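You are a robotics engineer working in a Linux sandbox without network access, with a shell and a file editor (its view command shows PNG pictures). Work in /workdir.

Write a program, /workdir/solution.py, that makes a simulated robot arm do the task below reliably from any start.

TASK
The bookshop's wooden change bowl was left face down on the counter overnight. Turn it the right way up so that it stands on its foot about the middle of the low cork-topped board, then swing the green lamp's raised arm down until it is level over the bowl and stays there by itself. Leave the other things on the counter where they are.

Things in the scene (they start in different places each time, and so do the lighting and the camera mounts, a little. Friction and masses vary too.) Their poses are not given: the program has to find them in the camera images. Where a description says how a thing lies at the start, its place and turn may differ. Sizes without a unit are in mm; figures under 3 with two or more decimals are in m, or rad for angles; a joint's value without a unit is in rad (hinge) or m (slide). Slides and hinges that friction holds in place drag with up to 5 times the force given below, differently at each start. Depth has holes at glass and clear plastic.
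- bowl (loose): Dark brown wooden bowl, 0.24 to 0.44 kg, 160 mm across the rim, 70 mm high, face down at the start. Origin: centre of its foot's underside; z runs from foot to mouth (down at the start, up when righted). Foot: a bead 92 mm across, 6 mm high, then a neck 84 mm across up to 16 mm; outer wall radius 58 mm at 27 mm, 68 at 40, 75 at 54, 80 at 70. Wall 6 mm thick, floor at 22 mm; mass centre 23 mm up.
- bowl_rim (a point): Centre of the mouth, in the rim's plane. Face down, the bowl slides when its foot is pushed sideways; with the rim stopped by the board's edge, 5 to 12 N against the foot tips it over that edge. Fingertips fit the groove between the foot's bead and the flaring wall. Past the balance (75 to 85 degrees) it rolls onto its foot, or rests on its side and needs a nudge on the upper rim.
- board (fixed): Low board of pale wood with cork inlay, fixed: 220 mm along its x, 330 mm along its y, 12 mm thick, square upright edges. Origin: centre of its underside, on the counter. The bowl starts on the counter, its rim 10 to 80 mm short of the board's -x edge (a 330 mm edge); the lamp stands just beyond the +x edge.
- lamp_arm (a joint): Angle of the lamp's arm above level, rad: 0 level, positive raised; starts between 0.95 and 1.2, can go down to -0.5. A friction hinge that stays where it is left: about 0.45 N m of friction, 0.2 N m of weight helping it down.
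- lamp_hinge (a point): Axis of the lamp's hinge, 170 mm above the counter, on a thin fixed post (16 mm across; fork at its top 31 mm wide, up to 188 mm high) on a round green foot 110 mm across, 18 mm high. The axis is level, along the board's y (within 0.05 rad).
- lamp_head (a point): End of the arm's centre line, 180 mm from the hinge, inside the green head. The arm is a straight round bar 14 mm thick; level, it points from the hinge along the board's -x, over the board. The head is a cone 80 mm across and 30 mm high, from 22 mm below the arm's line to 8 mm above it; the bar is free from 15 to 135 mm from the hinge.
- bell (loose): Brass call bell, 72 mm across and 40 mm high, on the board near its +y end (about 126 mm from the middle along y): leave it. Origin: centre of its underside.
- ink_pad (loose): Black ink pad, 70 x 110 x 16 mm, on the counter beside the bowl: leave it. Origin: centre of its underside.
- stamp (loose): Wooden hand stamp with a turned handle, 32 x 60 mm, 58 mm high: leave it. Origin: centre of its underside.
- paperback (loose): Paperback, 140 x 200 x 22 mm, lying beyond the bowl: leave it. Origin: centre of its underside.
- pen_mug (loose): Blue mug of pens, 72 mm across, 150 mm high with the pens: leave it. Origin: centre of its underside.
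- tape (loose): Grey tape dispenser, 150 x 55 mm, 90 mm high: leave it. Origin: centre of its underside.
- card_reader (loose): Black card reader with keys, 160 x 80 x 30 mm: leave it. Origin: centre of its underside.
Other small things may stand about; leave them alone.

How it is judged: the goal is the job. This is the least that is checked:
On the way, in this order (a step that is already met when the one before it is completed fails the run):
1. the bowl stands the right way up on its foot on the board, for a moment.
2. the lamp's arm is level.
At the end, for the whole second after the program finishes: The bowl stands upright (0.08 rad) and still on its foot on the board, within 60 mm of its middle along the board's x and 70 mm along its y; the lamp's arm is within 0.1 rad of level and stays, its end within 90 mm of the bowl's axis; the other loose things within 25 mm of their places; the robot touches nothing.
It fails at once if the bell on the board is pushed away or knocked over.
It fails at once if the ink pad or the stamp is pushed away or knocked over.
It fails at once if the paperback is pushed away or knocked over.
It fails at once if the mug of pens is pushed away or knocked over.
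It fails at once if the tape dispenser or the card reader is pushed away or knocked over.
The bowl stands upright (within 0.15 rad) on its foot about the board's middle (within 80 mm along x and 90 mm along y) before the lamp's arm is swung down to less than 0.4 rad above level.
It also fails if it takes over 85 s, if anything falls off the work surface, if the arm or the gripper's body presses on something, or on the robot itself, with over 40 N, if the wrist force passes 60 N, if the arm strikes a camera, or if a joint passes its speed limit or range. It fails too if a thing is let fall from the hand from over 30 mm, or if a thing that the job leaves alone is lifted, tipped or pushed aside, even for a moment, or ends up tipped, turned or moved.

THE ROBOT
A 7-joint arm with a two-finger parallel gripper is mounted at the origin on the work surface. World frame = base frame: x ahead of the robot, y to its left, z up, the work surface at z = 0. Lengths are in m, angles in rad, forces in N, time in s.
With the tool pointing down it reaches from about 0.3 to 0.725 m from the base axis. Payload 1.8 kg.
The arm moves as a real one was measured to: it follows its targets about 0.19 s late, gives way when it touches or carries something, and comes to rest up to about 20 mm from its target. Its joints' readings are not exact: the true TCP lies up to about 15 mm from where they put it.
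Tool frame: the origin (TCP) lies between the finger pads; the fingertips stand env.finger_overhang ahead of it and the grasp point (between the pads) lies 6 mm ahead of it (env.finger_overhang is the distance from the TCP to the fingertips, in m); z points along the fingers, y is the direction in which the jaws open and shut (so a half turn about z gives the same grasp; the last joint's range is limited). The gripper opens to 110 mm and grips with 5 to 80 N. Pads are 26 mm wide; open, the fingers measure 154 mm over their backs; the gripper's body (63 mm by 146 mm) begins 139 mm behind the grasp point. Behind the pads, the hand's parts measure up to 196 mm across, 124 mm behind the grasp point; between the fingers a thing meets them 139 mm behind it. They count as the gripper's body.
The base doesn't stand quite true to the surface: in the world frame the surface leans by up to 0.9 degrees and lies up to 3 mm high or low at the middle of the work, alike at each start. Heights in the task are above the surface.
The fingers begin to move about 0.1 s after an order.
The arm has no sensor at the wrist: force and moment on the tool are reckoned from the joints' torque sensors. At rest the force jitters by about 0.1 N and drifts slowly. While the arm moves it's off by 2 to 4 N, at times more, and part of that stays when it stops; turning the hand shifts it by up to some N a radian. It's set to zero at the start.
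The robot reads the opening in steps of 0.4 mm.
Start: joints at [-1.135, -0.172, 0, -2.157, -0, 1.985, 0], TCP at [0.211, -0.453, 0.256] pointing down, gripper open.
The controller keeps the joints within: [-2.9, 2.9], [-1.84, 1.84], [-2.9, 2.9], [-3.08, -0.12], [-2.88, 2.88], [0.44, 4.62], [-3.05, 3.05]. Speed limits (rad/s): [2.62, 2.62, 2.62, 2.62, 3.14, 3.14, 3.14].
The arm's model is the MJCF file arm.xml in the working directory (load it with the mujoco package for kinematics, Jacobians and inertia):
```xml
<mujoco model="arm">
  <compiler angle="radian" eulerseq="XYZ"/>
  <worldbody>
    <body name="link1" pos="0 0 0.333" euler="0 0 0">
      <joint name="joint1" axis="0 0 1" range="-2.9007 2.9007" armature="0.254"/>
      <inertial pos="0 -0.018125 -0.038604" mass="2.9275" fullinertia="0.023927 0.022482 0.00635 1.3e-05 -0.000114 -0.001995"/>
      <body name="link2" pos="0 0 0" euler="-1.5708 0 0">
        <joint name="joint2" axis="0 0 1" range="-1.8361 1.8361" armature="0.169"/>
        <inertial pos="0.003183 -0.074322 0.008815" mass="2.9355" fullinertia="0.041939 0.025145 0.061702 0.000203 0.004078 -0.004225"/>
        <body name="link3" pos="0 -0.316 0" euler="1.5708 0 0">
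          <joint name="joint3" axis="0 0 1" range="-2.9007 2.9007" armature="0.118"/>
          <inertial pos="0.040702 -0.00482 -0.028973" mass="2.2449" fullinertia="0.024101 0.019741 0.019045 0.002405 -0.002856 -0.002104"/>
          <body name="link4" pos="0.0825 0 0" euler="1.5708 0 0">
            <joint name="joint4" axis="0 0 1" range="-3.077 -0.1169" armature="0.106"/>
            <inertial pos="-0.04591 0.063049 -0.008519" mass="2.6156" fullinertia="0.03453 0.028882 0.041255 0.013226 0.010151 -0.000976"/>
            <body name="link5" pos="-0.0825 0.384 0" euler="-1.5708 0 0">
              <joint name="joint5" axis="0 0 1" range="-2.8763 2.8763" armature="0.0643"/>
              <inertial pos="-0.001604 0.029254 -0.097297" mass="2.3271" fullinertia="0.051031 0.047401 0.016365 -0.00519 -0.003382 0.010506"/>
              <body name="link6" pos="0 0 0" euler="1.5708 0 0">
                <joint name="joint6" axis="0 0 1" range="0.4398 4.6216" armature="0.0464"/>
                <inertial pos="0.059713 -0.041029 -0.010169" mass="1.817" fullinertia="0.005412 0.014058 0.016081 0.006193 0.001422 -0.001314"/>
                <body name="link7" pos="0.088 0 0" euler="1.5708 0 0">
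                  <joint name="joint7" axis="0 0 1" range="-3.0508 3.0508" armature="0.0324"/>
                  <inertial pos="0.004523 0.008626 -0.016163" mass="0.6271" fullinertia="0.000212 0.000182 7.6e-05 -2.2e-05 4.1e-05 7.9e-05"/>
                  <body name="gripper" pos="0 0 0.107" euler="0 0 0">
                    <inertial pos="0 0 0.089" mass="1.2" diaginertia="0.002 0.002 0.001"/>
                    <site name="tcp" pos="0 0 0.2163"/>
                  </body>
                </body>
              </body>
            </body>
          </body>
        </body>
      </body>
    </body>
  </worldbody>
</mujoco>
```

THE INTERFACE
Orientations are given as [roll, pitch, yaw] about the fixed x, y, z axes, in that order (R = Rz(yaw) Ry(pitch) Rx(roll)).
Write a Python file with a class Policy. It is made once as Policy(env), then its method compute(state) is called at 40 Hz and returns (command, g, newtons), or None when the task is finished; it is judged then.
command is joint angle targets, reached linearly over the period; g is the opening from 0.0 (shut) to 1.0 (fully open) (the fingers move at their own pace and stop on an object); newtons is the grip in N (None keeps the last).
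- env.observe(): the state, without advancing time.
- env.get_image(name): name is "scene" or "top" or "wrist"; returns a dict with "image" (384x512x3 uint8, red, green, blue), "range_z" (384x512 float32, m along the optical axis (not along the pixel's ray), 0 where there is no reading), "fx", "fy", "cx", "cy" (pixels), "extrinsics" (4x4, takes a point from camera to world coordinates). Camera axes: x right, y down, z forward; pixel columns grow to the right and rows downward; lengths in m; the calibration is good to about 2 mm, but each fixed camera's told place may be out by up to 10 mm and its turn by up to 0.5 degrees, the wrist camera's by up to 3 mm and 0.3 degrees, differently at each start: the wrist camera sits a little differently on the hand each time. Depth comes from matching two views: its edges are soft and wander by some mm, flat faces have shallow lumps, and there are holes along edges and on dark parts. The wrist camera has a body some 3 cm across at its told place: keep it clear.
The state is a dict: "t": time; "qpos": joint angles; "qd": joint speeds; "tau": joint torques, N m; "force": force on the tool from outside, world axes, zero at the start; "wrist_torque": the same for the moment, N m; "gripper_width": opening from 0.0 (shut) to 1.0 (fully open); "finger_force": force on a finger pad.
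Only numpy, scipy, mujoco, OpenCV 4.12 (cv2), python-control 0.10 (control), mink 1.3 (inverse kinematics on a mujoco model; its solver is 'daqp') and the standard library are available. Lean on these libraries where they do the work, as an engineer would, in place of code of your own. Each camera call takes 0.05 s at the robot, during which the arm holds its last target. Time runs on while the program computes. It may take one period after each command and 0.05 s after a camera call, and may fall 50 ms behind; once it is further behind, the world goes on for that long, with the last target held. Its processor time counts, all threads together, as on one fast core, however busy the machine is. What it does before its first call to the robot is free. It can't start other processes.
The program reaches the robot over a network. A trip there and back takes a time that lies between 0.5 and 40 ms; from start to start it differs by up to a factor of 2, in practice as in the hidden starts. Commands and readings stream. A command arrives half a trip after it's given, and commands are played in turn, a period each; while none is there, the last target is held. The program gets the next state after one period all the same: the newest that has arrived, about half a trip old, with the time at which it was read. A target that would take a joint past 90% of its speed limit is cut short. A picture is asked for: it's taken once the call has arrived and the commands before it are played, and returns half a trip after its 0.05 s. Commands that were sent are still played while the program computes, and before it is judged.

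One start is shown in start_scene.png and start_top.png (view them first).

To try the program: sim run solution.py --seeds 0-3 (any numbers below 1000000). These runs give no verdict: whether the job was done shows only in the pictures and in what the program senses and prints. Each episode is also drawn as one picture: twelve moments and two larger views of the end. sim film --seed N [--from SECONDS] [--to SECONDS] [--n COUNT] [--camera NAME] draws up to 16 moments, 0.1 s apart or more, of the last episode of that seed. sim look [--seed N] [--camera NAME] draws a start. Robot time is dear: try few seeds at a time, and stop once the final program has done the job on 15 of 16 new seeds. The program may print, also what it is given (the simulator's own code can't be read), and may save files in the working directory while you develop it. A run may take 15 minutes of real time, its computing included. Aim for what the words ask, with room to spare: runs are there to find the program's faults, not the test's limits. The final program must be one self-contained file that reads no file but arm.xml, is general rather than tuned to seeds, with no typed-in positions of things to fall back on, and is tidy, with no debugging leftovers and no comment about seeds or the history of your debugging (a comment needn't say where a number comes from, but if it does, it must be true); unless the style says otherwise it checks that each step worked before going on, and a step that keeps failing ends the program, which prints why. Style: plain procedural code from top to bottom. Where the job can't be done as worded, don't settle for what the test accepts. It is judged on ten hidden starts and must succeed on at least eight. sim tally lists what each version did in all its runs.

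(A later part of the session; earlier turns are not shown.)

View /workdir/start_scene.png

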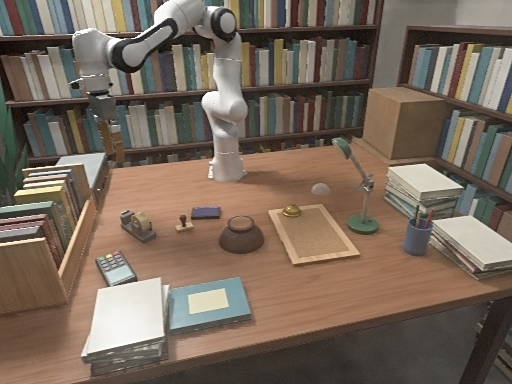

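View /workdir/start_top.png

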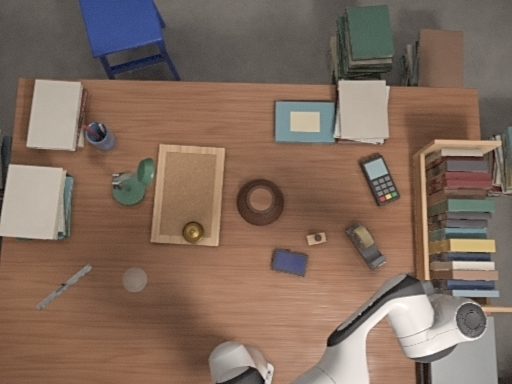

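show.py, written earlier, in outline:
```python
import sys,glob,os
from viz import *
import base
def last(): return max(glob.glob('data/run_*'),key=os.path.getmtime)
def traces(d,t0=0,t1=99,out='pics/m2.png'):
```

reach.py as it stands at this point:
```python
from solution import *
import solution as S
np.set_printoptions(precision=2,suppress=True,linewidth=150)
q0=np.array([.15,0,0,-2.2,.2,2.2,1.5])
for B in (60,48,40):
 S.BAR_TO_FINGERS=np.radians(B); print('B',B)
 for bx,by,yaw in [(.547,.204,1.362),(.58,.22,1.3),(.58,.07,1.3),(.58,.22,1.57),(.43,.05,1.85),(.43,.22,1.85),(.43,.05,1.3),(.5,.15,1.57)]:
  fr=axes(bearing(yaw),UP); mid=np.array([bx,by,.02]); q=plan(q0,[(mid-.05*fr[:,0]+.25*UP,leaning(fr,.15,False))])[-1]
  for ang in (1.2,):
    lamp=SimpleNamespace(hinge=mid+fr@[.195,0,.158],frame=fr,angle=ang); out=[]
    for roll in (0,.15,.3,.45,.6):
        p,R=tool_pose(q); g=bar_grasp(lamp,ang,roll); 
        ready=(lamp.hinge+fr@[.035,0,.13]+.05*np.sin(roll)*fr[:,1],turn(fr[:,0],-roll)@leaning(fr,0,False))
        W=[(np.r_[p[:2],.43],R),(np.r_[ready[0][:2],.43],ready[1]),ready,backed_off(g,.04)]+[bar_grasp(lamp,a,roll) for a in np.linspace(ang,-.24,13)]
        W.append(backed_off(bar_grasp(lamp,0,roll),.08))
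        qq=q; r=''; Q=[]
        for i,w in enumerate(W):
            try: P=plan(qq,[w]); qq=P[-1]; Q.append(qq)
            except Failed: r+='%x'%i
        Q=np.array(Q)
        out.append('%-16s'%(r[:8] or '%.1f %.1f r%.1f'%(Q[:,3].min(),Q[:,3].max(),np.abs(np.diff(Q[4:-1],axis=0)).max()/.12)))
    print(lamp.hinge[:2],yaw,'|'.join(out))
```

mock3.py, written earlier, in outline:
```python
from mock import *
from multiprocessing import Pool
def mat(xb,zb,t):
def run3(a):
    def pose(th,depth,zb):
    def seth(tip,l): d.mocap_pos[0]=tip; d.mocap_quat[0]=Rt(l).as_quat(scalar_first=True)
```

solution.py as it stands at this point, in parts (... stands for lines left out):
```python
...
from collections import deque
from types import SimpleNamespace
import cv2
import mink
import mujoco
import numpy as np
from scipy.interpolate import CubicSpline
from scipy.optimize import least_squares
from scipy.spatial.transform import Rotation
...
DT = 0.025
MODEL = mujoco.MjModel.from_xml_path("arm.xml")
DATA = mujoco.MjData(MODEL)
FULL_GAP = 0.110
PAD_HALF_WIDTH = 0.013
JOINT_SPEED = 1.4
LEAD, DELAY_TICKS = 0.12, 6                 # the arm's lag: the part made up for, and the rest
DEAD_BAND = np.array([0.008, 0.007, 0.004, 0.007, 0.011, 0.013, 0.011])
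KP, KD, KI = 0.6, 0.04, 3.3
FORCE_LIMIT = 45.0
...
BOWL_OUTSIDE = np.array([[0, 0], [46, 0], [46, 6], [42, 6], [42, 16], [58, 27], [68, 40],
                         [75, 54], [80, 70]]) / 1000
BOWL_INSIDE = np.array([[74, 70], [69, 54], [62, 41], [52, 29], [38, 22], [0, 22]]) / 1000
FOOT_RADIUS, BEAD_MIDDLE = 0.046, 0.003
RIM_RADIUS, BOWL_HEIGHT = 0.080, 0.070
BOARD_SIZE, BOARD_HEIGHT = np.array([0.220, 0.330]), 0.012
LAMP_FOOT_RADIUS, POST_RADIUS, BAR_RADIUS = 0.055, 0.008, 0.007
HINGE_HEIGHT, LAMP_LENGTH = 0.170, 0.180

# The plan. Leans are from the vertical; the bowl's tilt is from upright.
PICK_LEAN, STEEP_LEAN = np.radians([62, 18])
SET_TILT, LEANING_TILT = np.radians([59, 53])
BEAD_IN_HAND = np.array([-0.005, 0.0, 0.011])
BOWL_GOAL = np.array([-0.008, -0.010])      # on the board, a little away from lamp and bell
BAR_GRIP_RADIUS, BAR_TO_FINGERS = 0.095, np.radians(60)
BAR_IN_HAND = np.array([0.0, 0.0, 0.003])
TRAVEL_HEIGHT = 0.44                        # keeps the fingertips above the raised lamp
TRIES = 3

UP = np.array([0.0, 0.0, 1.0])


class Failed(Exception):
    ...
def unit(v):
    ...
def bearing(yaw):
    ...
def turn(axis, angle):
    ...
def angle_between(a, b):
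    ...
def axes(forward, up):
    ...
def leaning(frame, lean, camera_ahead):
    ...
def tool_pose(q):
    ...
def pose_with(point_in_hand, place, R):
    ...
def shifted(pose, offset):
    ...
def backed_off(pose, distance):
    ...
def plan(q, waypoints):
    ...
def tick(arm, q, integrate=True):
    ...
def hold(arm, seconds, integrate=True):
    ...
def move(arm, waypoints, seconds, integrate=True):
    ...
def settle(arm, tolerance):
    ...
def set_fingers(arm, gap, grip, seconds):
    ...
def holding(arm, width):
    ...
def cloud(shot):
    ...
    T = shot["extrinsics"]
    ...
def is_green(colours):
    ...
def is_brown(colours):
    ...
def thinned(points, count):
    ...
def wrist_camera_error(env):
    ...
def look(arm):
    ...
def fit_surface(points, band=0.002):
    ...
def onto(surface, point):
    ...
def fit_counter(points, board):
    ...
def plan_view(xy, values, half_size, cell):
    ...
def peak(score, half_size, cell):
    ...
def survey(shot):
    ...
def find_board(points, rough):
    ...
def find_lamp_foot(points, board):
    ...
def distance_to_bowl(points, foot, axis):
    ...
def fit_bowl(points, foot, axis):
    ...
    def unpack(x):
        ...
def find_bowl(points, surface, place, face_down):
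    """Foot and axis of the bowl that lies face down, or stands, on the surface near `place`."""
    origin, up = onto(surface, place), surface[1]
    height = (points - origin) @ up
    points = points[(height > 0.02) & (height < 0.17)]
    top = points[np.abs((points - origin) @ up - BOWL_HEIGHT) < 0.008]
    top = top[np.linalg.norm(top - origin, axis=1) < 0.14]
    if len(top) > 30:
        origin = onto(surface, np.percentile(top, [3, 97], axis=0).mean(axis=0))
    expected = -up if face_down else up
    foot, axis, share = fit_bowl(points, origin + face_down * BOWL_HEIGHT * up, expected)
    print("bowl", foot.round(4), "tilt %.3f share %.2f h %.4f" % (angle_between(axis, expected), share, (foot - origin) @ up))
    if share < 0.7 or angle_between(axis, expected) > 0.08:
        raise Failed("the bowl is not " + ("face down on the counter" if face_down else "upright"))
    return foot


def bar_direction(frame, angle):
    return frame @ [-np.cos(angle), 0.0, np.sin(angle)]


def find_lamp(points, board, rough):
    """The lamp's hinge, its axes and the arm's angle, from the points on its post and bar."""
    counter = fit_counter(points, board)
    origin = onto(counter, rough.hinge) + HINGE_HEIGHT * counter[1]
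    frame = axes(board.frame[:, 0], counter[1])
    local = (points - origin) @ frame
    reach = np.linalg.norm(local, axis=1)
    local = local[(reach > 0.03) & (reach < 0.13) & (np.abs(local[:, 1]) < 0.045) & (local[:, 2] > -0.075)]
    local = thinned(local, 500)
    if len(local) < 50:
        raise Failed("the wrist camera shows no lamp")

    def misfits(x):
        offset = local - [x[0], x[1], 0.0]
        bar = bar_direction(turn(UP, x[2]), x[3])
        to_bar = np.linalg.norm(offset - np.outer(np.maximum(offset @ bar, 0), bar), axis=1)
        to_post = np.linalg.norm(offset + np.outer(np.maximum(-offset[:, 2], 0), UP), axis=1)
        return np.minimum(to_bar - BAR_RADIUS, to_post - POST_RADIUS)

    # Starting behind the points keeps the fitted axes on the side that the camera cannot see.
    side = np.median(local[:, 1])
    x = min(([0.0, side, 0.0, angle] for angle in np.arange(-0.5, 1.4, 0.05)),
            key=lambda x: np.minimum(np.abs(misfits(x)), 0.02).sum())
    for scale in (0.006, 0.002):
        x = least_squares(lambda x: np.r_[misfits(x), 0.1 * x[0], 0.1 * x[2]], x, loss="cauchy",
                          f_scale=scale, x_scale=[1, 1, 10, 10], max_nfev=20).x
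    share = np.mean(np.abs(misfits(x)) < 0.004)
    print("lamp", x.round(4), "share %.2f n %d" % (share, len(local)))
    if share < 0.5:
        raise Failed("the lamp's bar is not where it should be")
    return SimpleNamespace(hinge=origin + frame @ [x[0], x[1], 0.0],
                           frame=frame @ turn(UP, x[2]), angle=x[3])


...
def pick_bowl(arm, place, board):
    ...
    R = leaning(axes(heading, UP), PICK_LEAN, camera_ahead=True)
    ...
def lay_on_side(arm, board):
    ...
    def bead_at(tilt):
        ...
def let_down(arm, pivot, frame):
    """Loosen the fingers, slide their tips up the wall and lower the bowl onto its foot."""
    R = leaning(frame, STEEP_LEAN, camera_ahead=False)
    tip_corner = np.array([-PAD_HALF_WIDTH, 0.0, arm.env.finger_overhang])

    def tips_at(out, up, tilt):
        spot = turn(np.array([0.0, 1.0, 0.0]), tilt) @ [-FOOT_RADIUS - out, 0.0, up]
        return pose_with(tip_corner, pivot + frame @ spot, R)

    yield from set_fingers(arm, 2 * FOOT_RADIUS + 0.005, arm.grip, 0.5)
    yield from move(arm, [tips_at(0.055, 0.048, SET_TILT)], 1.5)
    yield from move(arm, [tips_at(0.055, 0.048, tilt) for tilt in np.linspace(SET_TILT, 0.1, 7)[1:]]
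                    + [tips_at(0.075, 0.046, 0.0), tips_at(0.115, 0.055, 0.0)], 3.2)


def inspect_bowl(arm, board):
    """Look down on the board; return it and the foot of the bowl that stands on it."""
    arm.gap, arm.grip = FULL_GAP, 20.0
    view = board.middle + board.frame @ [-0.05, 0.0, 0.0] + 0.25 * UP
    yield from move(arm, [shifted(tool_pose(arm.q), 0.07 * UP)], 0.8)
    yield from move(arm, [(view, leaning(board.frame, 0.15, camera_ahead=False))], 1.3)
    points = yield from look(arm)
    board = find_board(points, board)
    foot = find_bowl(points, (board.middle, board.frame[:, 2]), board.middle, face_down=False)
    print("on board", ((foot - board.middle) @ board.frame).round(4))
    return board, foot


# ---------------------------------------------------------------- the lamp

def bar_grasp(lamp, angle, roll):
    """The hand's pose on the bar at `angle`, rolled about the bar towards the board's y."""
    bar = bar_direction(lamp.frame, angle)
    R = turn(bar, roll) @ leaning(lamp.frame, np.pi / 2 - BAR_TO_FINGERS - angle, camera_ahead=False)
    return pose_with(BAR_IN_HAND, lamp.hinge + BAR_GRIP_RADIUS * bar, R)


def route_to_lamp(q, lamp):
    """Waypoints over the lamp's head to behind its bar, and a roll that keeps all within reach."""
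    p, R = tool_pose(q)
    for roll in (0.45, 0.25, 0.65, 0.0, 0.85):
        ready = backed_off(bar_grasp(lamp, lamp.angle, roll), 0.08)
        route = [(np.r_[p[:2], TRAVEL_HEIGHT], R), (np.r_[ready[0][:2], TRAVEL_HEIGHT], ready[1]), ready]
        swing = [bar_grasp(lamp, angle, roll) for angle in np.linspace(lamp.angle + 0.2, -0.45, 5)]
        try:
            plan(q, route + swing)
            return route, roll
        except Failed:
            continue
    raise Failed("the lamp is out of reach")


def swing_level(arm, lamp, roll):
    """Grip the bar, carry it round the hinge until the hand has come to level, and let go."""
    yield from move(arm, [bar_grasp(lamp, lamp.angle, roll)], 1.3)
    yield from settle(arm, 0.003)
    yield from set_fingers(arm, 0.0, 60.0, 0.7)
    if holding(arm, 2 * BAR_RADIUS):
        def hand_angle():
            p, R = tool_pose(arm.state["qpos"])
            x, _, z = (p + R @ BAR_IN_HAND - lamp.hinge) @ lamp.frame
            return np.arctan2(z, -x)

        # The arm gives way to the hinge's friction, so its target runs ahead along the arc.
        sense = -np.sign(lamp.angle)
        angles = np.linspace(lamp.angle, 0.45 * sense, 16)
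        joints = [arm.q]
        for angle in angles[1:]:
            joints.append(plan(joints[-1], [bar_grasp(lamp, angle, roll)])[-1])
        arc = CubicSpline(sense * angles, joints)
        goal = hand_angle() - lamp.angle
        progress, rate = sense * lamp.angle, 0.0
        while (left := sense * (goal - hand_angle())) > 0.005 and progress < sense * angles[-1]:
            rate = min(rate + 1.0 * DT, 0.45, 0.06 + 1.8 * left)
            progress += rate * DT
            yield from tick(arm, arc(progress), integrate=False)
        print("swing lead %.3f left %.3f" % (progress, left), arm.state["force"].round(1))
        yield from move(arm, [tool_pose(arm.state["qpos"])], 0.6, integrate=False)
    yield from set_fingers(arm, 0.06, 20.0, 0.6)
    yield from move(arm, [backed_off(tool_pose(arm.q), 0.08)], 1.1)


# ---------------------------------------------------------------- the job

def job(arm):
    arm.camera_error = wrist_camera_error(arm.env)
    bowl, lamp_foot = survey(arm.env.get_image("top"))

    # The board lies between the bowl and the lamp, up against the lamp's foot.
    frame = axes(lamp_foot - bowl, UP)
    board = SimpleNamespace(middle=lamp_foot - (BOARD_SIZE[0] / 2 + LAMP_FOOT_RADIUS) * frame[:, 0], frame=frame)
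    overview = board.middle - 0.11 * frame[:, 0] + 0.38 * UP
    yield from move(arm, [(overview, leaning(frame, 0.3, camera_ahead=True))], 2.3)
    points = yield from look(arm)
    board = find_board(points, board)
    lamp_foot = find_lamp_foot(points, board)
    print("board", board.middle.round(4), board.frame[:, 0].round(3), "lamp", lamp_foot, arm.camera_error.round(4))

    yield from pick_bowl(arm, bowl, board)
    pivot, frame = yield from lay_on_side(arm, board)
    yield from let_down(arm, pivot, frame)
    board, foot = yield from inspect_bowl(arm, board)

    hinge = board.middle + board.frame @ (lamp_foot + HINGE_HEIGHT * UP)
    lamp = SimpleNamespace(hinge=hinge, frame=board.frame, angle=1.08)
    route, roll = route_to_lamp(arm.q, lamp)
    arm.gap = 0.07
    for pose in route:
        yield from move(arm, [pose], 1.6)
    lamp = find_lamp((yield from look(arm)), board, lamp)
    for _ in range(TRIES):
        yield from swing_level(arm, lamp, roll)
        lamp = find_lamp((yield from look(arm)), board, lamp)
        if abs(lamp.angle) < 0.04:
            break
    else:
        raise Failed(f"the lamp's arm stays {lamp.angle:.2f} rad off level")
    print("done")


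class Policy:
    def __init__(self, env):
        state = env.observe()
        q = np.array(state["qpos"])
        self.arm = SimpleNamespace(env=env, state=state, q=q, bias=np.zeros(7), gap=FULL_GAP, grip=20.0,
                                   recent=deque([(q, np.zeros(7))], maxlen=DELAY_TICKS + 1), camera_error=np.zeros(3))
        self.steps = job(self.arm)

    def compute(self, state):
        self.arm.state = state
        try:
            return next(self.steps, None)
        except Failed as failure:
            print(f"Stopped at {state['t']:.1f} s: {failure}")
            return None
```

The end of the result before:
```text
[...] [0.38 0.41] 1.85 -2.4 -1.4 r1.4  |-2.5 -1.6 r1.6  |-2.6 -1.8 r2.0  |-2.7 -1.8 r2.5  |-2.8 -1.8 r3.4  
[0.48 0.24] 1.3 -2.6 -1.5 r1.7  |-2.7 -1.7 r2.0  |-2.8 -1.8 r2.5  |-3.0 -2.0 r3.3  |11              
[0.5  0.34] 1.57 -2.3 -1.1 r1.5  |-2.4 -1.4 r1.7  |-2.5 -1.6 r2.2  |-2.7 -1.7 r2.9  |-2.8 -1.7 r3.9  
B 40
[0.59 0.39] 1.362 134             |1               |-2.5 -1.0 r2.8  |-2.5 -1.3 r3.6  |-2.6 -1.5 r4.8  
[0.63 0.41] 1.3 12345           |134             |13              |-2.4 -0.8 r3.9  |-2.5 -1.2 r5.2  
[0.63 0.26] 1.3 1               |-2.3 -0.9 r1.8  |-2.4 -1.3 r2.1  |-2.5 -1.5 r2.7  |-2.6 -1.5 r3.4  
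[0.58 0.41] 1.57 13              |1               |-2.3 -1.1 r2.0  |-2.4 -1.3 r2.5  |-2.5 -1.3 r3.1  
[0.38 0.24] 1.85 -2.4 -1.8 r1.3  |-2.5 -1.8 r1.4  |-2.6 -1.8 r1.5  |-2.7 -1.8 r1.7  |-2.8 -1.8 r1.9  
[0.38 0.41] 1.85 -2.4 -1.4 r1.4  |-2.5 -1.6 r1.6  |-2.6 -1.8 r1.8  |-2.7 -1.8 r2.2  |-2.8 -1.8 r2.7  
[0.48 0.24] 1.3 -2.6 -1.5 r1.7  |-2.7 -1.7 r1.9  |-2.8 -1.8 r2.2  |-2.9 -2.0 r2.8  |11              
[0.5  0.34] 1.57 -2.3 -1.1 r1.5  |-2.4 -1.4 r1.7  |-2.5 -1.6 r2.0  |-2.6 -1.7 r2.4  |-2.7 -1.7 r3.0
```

```bash
cd /workdir; sim film --seed 6 --from 19 --to 26.5 --n 16 --camera wrist; python - <<'E'
from show import *
d=pickle.load(open('data/run_10394.pkl','rb')); traces(d,16,28)
import solution as S
from types import SimpleNamespace
for f in sorted(glob.glob('data/run_*')):
    d=pickle.load(open(f,'rb')); n,st,im=d['shots'][-1]
    if st['t']<35: continue
    P,C=S.cloud(im); low=P[(P[:,2]<.04)&(P[:,2]>-.03)&(np.linalg.norm(P-im['extrinsics'][:3,3],axis=1)<.7)]
    o,nn=S.fit_surface(low); h=(P-o)@nn
    g=S.is_green(C)&(h>.14)&(h<.2); top=np.percentile(h[g],85); T=P[g&(h>top-.002)]
    print(f,'head top',top.round(4),'angle',((top-.178)/.18).round(3),'hist',np.histogram(h,np.arange(-.016,.02,.004))[0])
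E
```

View /workdir/pics/part_3_6.png

View /workdir/pics/m2.png

```text
picture: /workdir/pics/part_3_6.png
data/run_10394.pkl head top 0.179 angle 0.006 hist [   49    85   157 30252 29293  1426  8886 10746]
data/run_9558.pkl head top 0.1807 angle 0.015 hist [   37    43   155 30060 30004  1508  6706  8527]
data/run_9562.pkl head top 0.1798 angle 0.01 hist [   51    70   249 28140 28259  1625  7378  8936]
data/run_9564.pkl head top 0.1815 angle 0.02 hist [   32    59   121 26616 26185  1412  8003  7875]
```

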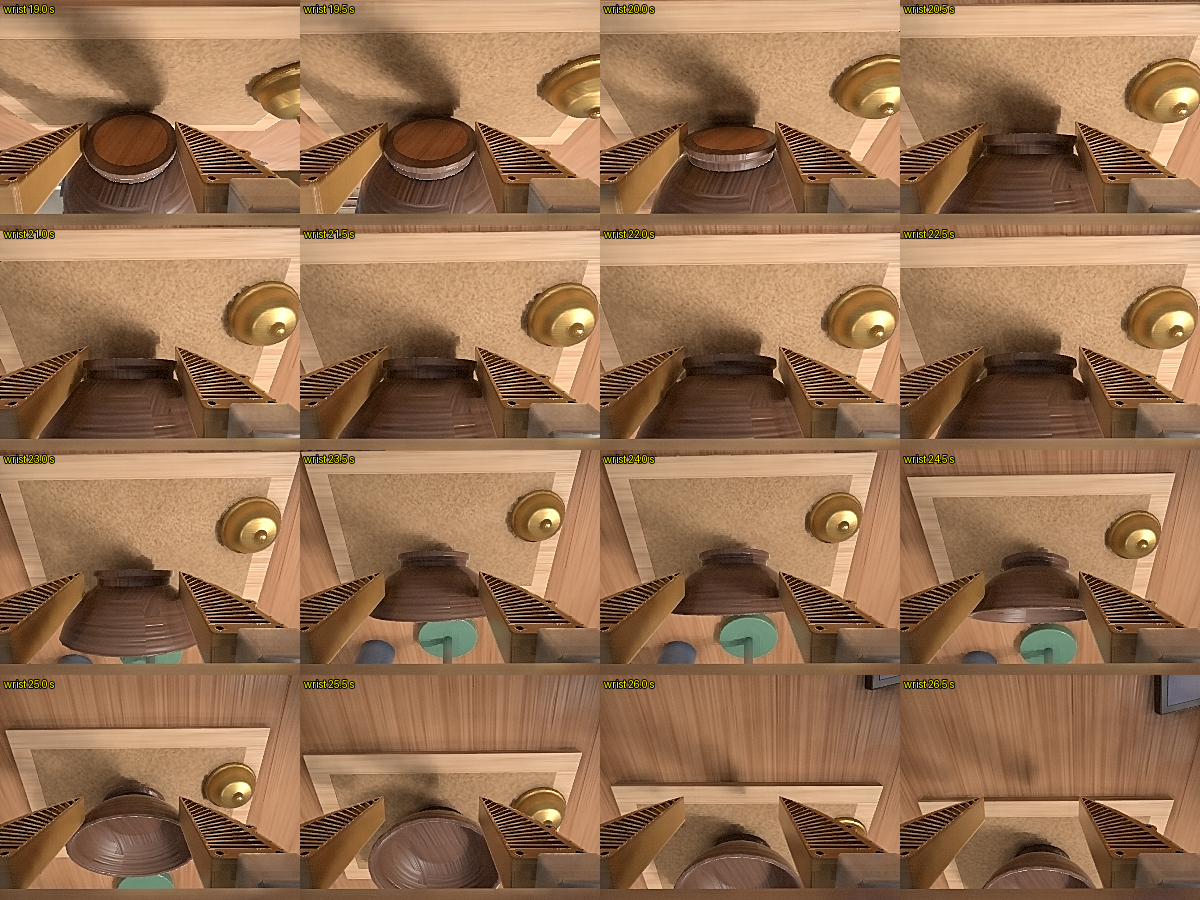

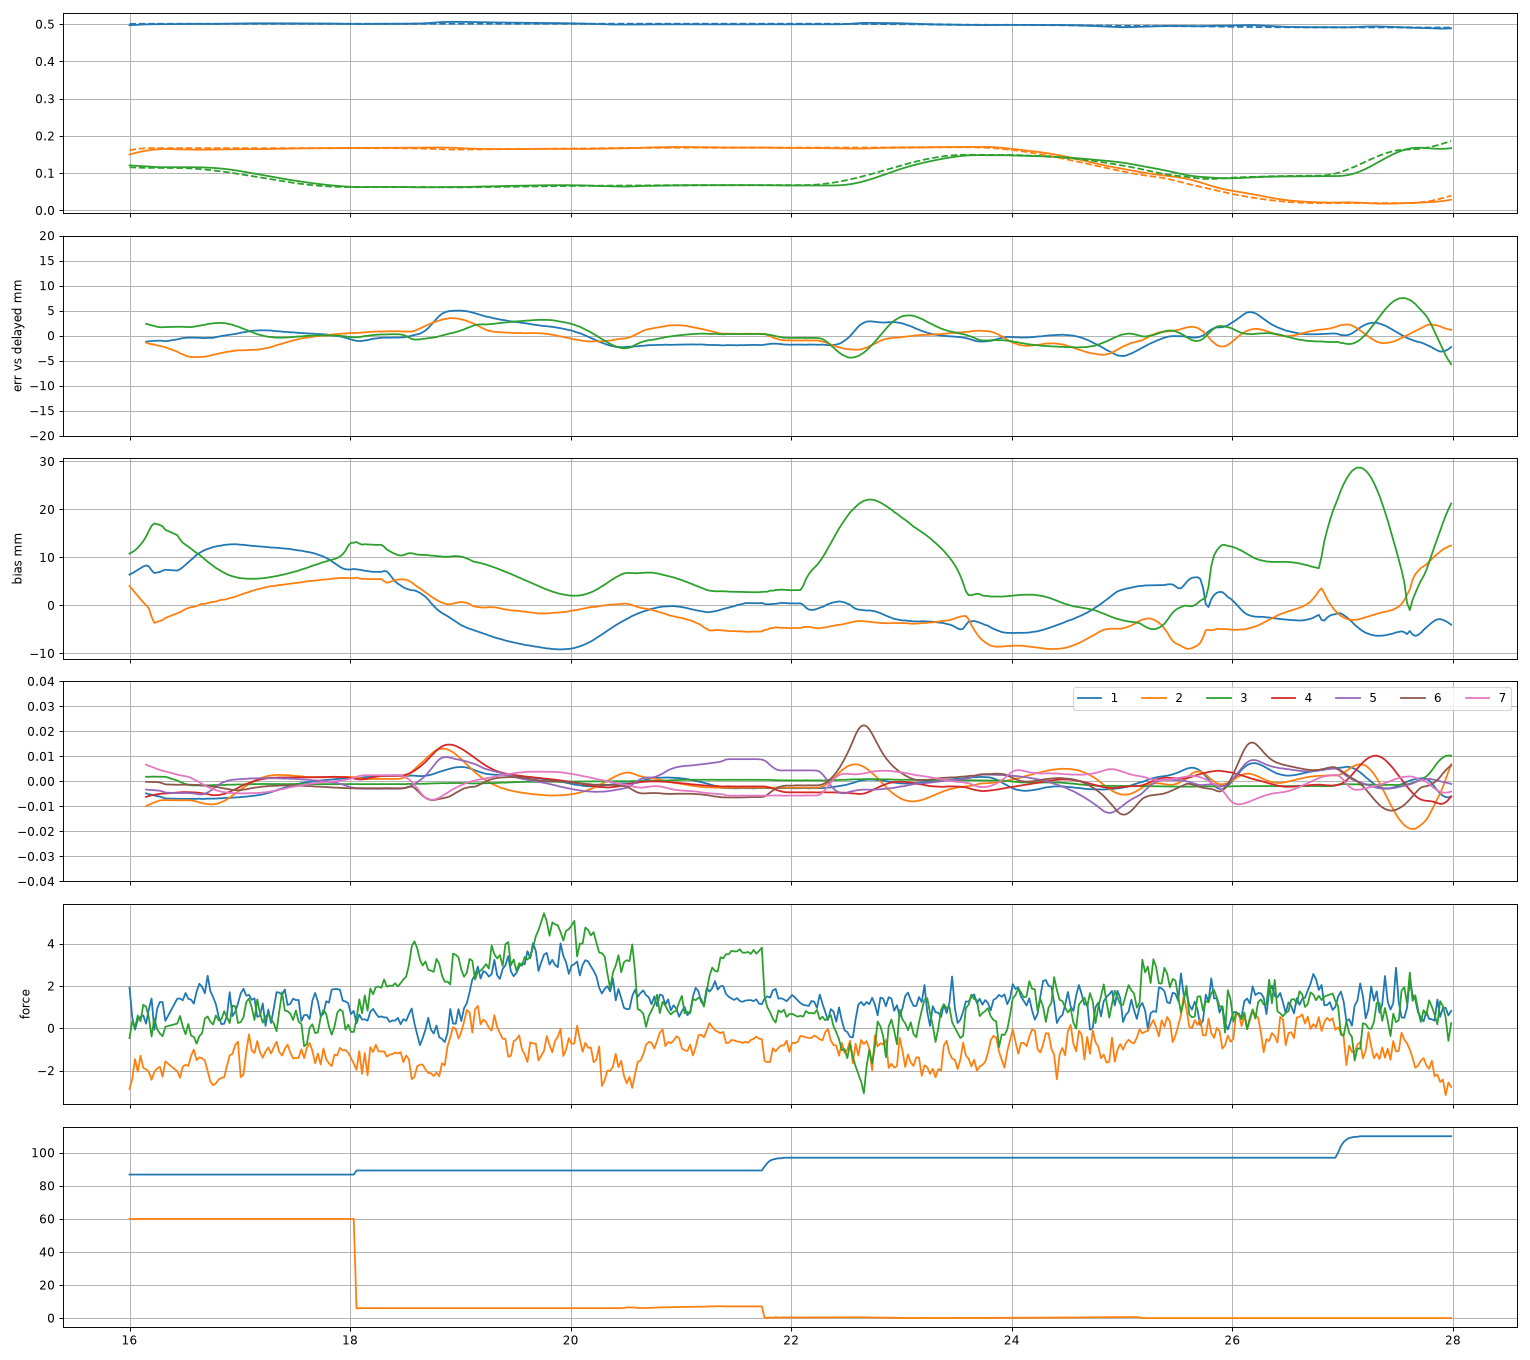

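```bash
cd /workdir; python - <<'E'
import re
s=open('solution.py').read()
a=s.index("def inspect_bowl"); b=s.index("class Policy")
s=s[:a]+'''def inspect_bowl(arm, board):
    """Look down on the board; return it and where on it the bowl stands."""
    arm.gap, arm.grip = FULL_GAP, 20.0
    view = board.middle + board.frame @ [-0.05, 0.0, 0.25]
    yield from move(arm, [shifted(tool_pose(arm.q), 0.07 * UP)], 0.8)
    yield from move(arm, [(view, leaning(board.frame, 0.15, camera_ahead=False))], 1.3)
    points = yield from look(arm)
    board = find_board(points, board)
    foot = find_bowl(points, (board.middle, board.frame[:, 2]), board.middle, face_down=False)
    offset = (foot - board.middle) @ board.frame
    if np.abs(offset[:2]).max() > 0.05:
        raise Failed(f"the bowl stands {1000 * np.linalg.norm(offset):.0f} mm off the board's middle")
    return board, offset


# ---------------------------------------------------------------- the lamp

def visit_lamp(arm, board, lamp_foot):
    """Go over the lamp's head to a view of its bar from the robot's side, and measure the lamp."""
    hinge = board.middle + board.frame @ (lamp_foot + HINGE_HEIGHT * UP)
    view = (hinge + board.frame @ [0.015, 0.065, 0.15],
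            turn(board.frame[:, 0], -0.5) @ leaning(board.frame, -0.05, camera_ahead=False))
    for p, R in (tool_pose(arm.q), view):
        yield from move(arm, [(np.r_[p[:2], TRAVEL_HEIGHT], R)], 1.8)
    yield from move(arm, [view], 1.4)
    return find_lamp((yield from look(arm)), board, hinge)


def bar_grasp(lamp, angle, roll, standoff=0.0):
    """The hand's pose on the bar at `angle`, rolled about the bar towards the robot's side."""
    bar = bar_direction(lamp.frame, angle)
    rolled = turn(bar, roll) @ lamp.frame
    place = lamp.hinge + BAR_GRIP_RADIUS * bar + standoff * bar_direction(rolled, angle + np.pi / 2)
    R = leaning(rolled, np.pi / 2 - BAR_TO_FINGERS - angle, camera_ahead=False)
    return pose_with(BAR_IN_HAND, place, R)


def choose_roll(q, lamp):
    """The least roll about the bar that keeps the whole swing in reach with a bent elbow."""
    for roll in (0.15, 0.3, 0.45, 0.6):
        swing = [bar_grasp(lamp, angle, roll) for angle in np.linspace(lamp.angle, -OVERRUN, 6)]
        try:
            path = plan(q, [bar_grasp(lamp, lamp.angle, roll, 0.035)] + swing)
        except Failed:
            continue
        if path[:, 3].max() < -0.7:
            return roll
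    raise Failed("the lamp is out of reach")


def carry_bar(arm, lamp, roll):
    """Carry the gripped bar round the hinge until the hand's own reading says it is level.

    The arm gives way to the hinge's friction, so its target runs ahead along the arc."""
    def hand_angle():
        p, R = tool_pose(arm.state["qpos"])
        x, _, z = (p + R @ BAR_IN_HAND - lamp.hinge) @ lamp.frame
        return np.arctan2(z, -x)

    sense = -np.sign(lamp.angle)
    stations = np.linspace(-abs(lamp.angle), OVERRUN, 16)
    joints = [arm.q]
    for station in stations[1:]:
        joints.append(plan(joints[-1], [bar_grasp(lamp, sense * station, roll)])[-1])
    arc = CubicSpline(stations, joints)
    goal = hand_angle() - lamp.angle
    progress, rate = stations[0], 0.0
    while (left := sense * (goal - hand_angle())) > 0 and progress < OVERRUN:
        rate = min(rate + DT, 0.45, 0.06 + 1.8 * left, JOINT_SPEED / np.abs(arc(progress, 1)).max())
        progress += rate * DT
        yield from tick(arm, arc(progress), integrate=False)
    # Take the strain off, so that the arm does not spring on when the fingers open.
    yield from move(arm, [tool_pose(arm.state["qpos"])], 0.6, integrate=False)


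def level_lamp(arm, lamp, board):
    """Swing the lamp's arm level, let go, and see that it stays so."""
    roll = choose_roll(arm.q, lamp)
    for _ in range(TRIES):
        arm.gap = 0.07
        yield from move(arm, [bar_grasp(lamp, lamp.angle, roll, 0.035)], 1.3)
        yield from move(arm, [bar_grasp(lamp, lamp.angle, roll)], 1.0)
        yield from settle(arm, 0.003)
        yield from set_fingers(arm, 0.0, 60.0, 0.6)
        left_at = lamp.angle
        if holding(arm, 2 * BAR_RADIUS):
            yield from carry_bar(arm, lamp, roll)
            left_at = 0.0
        yield from set_fingers(arm, 0.07, 20.0, 0.6)
        yield from move(arm, [bar_grasp(lamp, left_at, roll, 0.09 if left_at == 0 else 0.035)], 1.3)
        lamp = find_lamp((yield from look(arm)), board, lamp.hinge)
        if abs(lamp.angle) < 0.045:
            return lamp
    raise Failed(f"the lamp's arm stays {lamp.angle:.2f} rad off level")


# ---------------------------------------------------------------- the job

def job(arm):
    arm.camera_error = wrist_camera_error(arm.env)
    bowl, lamp_foot = survey(arm.env.get_image("top"))

    # The board lies between the bowl and the lamp, just short of the lamp's foot.
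    frame = axes(lamp_foot - bowl, UP)
    middle = lamp_foot - (BOARD_SIZE[0] / 2 + LAMP_FOOT_RADIUS + 0.02) * frame[:, 0]
    overview = middle + frame @ [-0.10, 0.0, 0.38]
    yield from move(arm, [(overview, leaning(frame, 0.3, camera_ahead=True))], 2.5)
    points = yield from look(arm)
    board = find_board(points, SimpleNamespace(middle=middle, frame=frame))
    lamp_foot = find_lamp_foot(points, board)

    yield from pick_bowl(arm, bowl, board)
    pivot, frame = yield from lay_on_side(arm, board)
    yield from let_down(arm, pivot, frame)
    board, offset = yield from inspect_bowl(arm, board)
    print(f"The bowl stands upright at ({1000 * offset[0]:.0f}, {1000 * offset[1]:.0f}) mm "
          "from the board's middle.")

    lamp = yield from visit_lamp(arm, board, lamp_foot)
    lamp = yield from level_lamp(arm, lamp, board)
    head = lamp.hinge + LAMP_LENGTH * bar_direction(lamp.frame, lamp.angle)
    miss = np.linalg.norm(((head - board.middle) @ board.frame - offset)[:2])
    if miss > RIM_RADIUS:
        raise Failed("the lamp's head is not over the bowl")
    print(f"The lamp's arm is {lamp.angle:.3f} rad from level, its end {1000 * miss:.0f} mm "
          "from the bowl's axis.")


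'''+s[b:]
s=re.sub(r'\n *print\("[^\n]*','',s.replace('print(f"','PRINTF(f"')).replace('PRINTF','print')
s=s.replace("def find_lamp(points, board, rough):","def find_lamp(points, board, rough_hinge):").replace("onto(counter, rough.hinge)","onto(counter, rough_hinge)")
s=s.replace("    # Starting behind the points keeps the fitted axes on the side that the camera cannot see.\n","")
s=s.replace("0.095, np.radians(60)","0.095, np.radians(45)")
s=s.replace("TRAVEL_HEIGHT =","OVERRUN = 0.3                               # how far past level the hand's target may run\nTRAVEL_HEIGHT =")
s=s.replace("np.radians([59, 53])","np.radians([59, 55])").replace("tips_at(0.055, 0.048, SET_TILT)","tips_at(0.055, 0.048, LEANING_TILT)").replace("np.linspace(SET_TILT, 0.1, 7)","np.linspace(LEANING_TILT, 0.1, 7)")
s=s.replace("angle_between(axis, expected) > 0.08","angle_between(axis, expected) > 0.1")
s=s.replace('''    share = np.mean(np.abs(misfits(x)) < 0.004)
    if share < 0.5:''','''    if np.mean(np.abs(misfits(x)) < 0.004) < 0.5:''')
open('solution.py','w').write(s)
E
grep -n print solution.py
cat > reach.py <<'E'
from solution import *
import solution as S
np.set_printoptions(precision=2,suppress=True,linewidth=150)
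r=np.random.default_rng(0); bad=0; rolls=[]; lo=np.full(7,9.);hi=-lo
for n in range(400):
    e=lambda a,b: r.uniform(a,b) if n%2 else r.choice([a,b])
    yaw=np.pi/2+e(-.27,.27); fr=axes(bearing(yaw),UP); mid=np.array([e(.43,.59),e(.05,.22),.02]); ang=e(.95,1.2)
    bowl=mid+fr@[-.19-e(.01,.08),e(-.05,.05),-.02]; q=np.array([-1.135,-.172,0,-2.157,0,1.985,0]); Q=[]
    def go(name,*w):
        global q,st
        st=name; P=plan(q,list(w)); q=P[-1]; Q.append(P)
    try:
        go('over',(mid+fr@[-.1,0,.36],leaning(fr,.3,True)))
        h=bearing(np.arctan2(bowl[1],bowl[0])+np.radians(60)); R=leaning(axes(h,UP),PICK_LEAN,True); g=(bowl+.08*UP,R)
        go('pre',shifted(backed_off(g,.07),.025*UP)); go('grasp',g,shifted(g,.1*UP)); p=g[0]+.1*UP
        go('flip',(p,leaning(fr,1.03,True)@turn(UP,np.pi/2)),(p,leaning(fr,1.03,False)))
        go('place',(mid+.1*UP,leaning(fr,1.03,False)),(mid+.045*UP,leaning(fr,1.1,False)),(mid+.045*UP,leaning(fr,.3,False)),(mid+.13*UP,leaning(fr,.3,False)),(mid+fr@[-.13,0,.07],leaning(fr,.3,False)),(mid+fr@[-.05,0,.25],leaning(fr,.15,False)))
        lamp=SimpleNamespace(hinge=mid+fr@[.195,e(-.015,.015),.158],frame=fr,angle=ang)
        view=(lamp.hinge+fr@[.015,.065,.15],turn(fr[:,0],-.5)@leaning(fr,-.05,False)); p,R=tool_pose(q)
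        go('view',(np.r_[p[:2],.44],R),(np.r_[view[0][:2],.44],view[1]),view); st='roll'
        roll=choose_roll(q,lamp); rolls.append(roll)
        go('swing',*[bar_grasp(lamp,a,roll) for a in np.linspace(ang,0,8)]); go('off',bar_grasp(lamp,0,roll,.09))
        Q=np.vstack(Q); lo=np.minimum(lo,Q.min(0));hi=np.maximum(hi,Q.max(0))
    except Failed as f: bad+=1; print(n%2,st,mid,round(yaw,2),round(ang,2),bowl,f)
print(bad,np.unique(rolls,return_counts=True),lo,hi)
E
python reach.py | tail -40
cat > mock5.py <<'E'
from mock3 import *
import mock3
mock3.P=Pool(4)
al,lam,l1,gap=62,59,18,.098
def piv(l):
    l=np.radians(l); return mat(0,.001,55)+.014*np.array([np.sin(l),-np.cos(l)])+.013*np.array([np.cos(l),np.sin(l)])
for tt in (59,55):
  path=[(piv(38),38,1,.0915),(piv(l1),l1,1,.0915),(piv(l1),l1,.4,gap),(mat(.055,.048,tt),l1,1.2,gap)]+[(mat(.055,.048,t),l1,.4,gap) for t in(40,20,5)]+[(mat(.075,.046,0),l1,.4,gap),(mat(.115,.055,0),l1,.8,gap)]
  test(tt,(al,lam,path),200)
E
python mock5.py
```

```text
625:    print(f"The bowl stands upright at ({1000 * offset[0]:.0f}, {1000 * offset[1]:.0f}) mm "
634:    print(f"The lamp's arm is {lamp.angle:.3f} rad from level, its end {1000 * miss:.0f} mm "
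651:            print(f"Stopped at {state['t']:.1f} s: {failure}")
0 flip [0.59 0.05 0.02] 1.84 1.2 [ 0.69 -0.13  0.  ] the hand cannot reach [ 0.69 -0.13  0.18]
0 view [0.43 0.22 0.02] 1.3 0.95 [0.33 0.04 0.  ] the hand cannot reach [0.41 0.44 0.33]
1 flip [0.56 0.12 0.02] 1.8 1.16 [ 0.65 -0.1   0.  ] the hand cannot reach [ 0.65 -0.1   0.18]
0 view [0.43 0.22 0.02] 1.3 0.95 [ 0.31 -0.03  0.  ] the hand cannot reach [0.41 0.44 0.33]
1 flip [0.58 0.06 0.02] 1.77 0.98 [ 0.62 -0.2   0.  ] the hand cannot reach [ 0.62 -0.2   0.18]
0 view [0.43 0.22 0.02] 1.3 0.95 [ 0.31 -0.03  0.  ] the hand cannot reach [0.41 0.44 0.33]
0 flip [0.59 0.05 0.02] 1.84 0.95 [ 0.71 -0.2   0.  ] the hand cannot reach [ 0.71 -0.2   0.18]
0 flip [0.59 0.05 0.02] 1.84 0.95 [ 0.61 -0.22  0.  ] the hand cannot reach [ 0.61 -0.22  0.18]
0 view [0.43 0.22 0.02] 1.3 1.2 [ 0.41 -0.05  0.  ] the hand cannot reach [0.41 0.44 0.33]
0 flip [0.59 0.05 0.02] 1.84 1.2 [ 0.6  -0.16  0.  ] the hand cannot reach [ 0.59 -0.16  0.18]
0 view [0.43 0.22 0.02] 1.3 0.95 [ 0.31 -0.03  0.  ] the hand cannot reach [0.41 0.44 0.33]
0 view [0.43 0.22 0.02] 1.3 0.95 [ 0.31 -0.03  0.  ] the hand cannot reach [0.41 0.44 0.33]
0 view [0.43 0.22 0.02] 1.3 1.2 [ 0.31 -0.03  0.  ] the hand cannot reach [0.41 0.44 0.33]
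0 view [0.43 0.22 0.02] 1.3 0.95 [0.33 0.04 0.  ] the hand cannot reach [0.41 0.44 0.33]
0 view [0.43 0.22 0.02] 1.3 0.95 [0.33 0.04 0.  ] the hand cannot reach [0.41 0.44 0.33]
0 view [0.43 0.22 0.02] 1.3 0.95 [0.42 0.01 0.  ] the hand cannot reach [0.44 0.44 0.33]
0 place [0.59 0.22 0.02] 1.84 1.2 [0.69 0.04 0.  ] the hand cannot reach [0.59 0.22 0.12]
0 flip [0.59 0.22 0.02] 1.84 0.95 [ 0.71 -0.03  0.  ] the hand cannot reach [ 0.71 -0.03  0.18]
0 view [0.43 0.22 0.02] 1.3 1.2 [0.42 0.01 0.  ] the hand cannot reach [0.44 0.44 0.33]
0 flip [0.59 0.22 0.02] 1.84 0.95 [ 0.71 -0.03  0.  ] the hand cannot reach [ 0.71 -0.03  0.18]
0 place [0.59 0.22 0.02] 1.84 1.2 [0.69 0.04 0.  ] the hand cannot reach [0.59 0.22 0.12]
0 flip [0.59 0.05 0.02] 1.84 0.95 [ 0.61 -0.22  0.  ] the hand cannot reach [ 0.61 -0.22  0.18]
0 place [0.59 0.22 0.02] 1.84 0.95 [0.69 0.04 0.  ] the hand cannot reach [0.59 0.22 0.12]
0 flip [0.59 0.05 0.02] 1.84 1.2 [ 0.61 -0.22  0.  ] the hand cannot reach [ 0.61 -0.22  0.18]
0 view [0.43 0.22 0.02] 1.3 1.2 [0.33 0.04 0.  ] the hand cannot reach [0.41 0.44 0.33]
0 view [0.43 0.22 0.02] 1.3 1.2 [0.42 0.01 0.  ] the hand cannot reach [0.41 0.44 0.33]
0 flip [0.59 0.05 0.02] 1.84 1.2 [ 0.71 -0.2   0.  ] the hand cannot reach [ 0.71 -0.2   0.18]
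0 place [0.59 0.22 0.02] 1.84 0.95 [0.69 0.04 0.  ] the hand cannot reach [0.59 0.22 0.12]
0 place [0.59 0.22 0.02] 1.84 1.2 [0.69 0.04 0.  ] the hand cannot reach [0.59 0.22 0.12]
0 flip [0.59 0.22 0.02] 1.84 0.95 [ 0.71 -0.03  0.  ] the hand cannot reach [ 0.71 -0.03  0.18]
0 flip [0.59 0.22 0.02] 1.84 1.2 [ 0.71 -0.03  0.  ] the hand cannot reach [ 0.71 -0.03  0.18]
0 flip [0.59 0.22 0.02] 1.84 1.2 [ 0.71 -0.03  0.  ] the hand cannot reach [ 0.71 -0.03  0.18]
0 flip [0.59 0.05 0.02] 1.84 0.95 [ 0.6  -0.16  0.  ] the hand cannot reach [ 0.59 -0.16  0.18]
0 flip [0.59 0.05 0.02] 1.84 1.2 [ 0.6  -0.16  0.  ] the hand cannot reach [ 0.59 -0.16  0.18]
0 flip [0.59 0.22 0.02] 1.84 0.95 [ 0.71 -0.03  0.  ] the hand cannot reach [ 0.71 -0.03  0.18]
0 flip [0.59 0.05 0.02] 1.84 1.2 [ 0.71 -0.2   0.  ] the hand cannot reach [ 0.71 -0.2   0.18]
0 view [0.43 0.22 0.02] 1.3 1.2 [ 0.31 -0.03  0.  ] the hand cannot reach [0.44 0.44 0.33]
0 flip [0.59 0.05 0.02] 1.84 0.95 [ 0.69 -0.13  0.  ] the hand cannot reach [ 0.69 -0.13  0.18]
0 view [0.43 0.22 0.02] 1.3 1.2 [ 0.41 -0.05  0.  ] the hand cannot reach [0.44 0.44 0.33]
73 (array([0.15, 0.3 , 0.6 ]), array([306,  10,  11])) [-1.52 -1.01 -0.   -2.85 -0.53  0.93 -2.82] [ 1.17  1.25  0.14 -0.44  2.12  3.08  2.97]
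59 ok 200 / 200 
   min [43. 44. 43. 52. 32. 12.  0.  0.  0. -4. -4.  1.] 
   med [56. 56. 52. 57. 38. 18.  3.  0.  0.  3. -0.  1.] 
   max [62. 61. 57. 61. 41. 22.  7.  0.  0. 13.  3.  3.]
55 ok 200 / 200 
   min [43. 44. 43. 47. 32. 12.  0.  0.  0. -4. -3.  1.] 
   med [56. 56. 52. 54. 39. 19.  4.  0.  0.  2.  0.  1.] 
   max [62. 61. 57. 58. 42. 23.  8.  0.  0. 12.  3.  3.]
```

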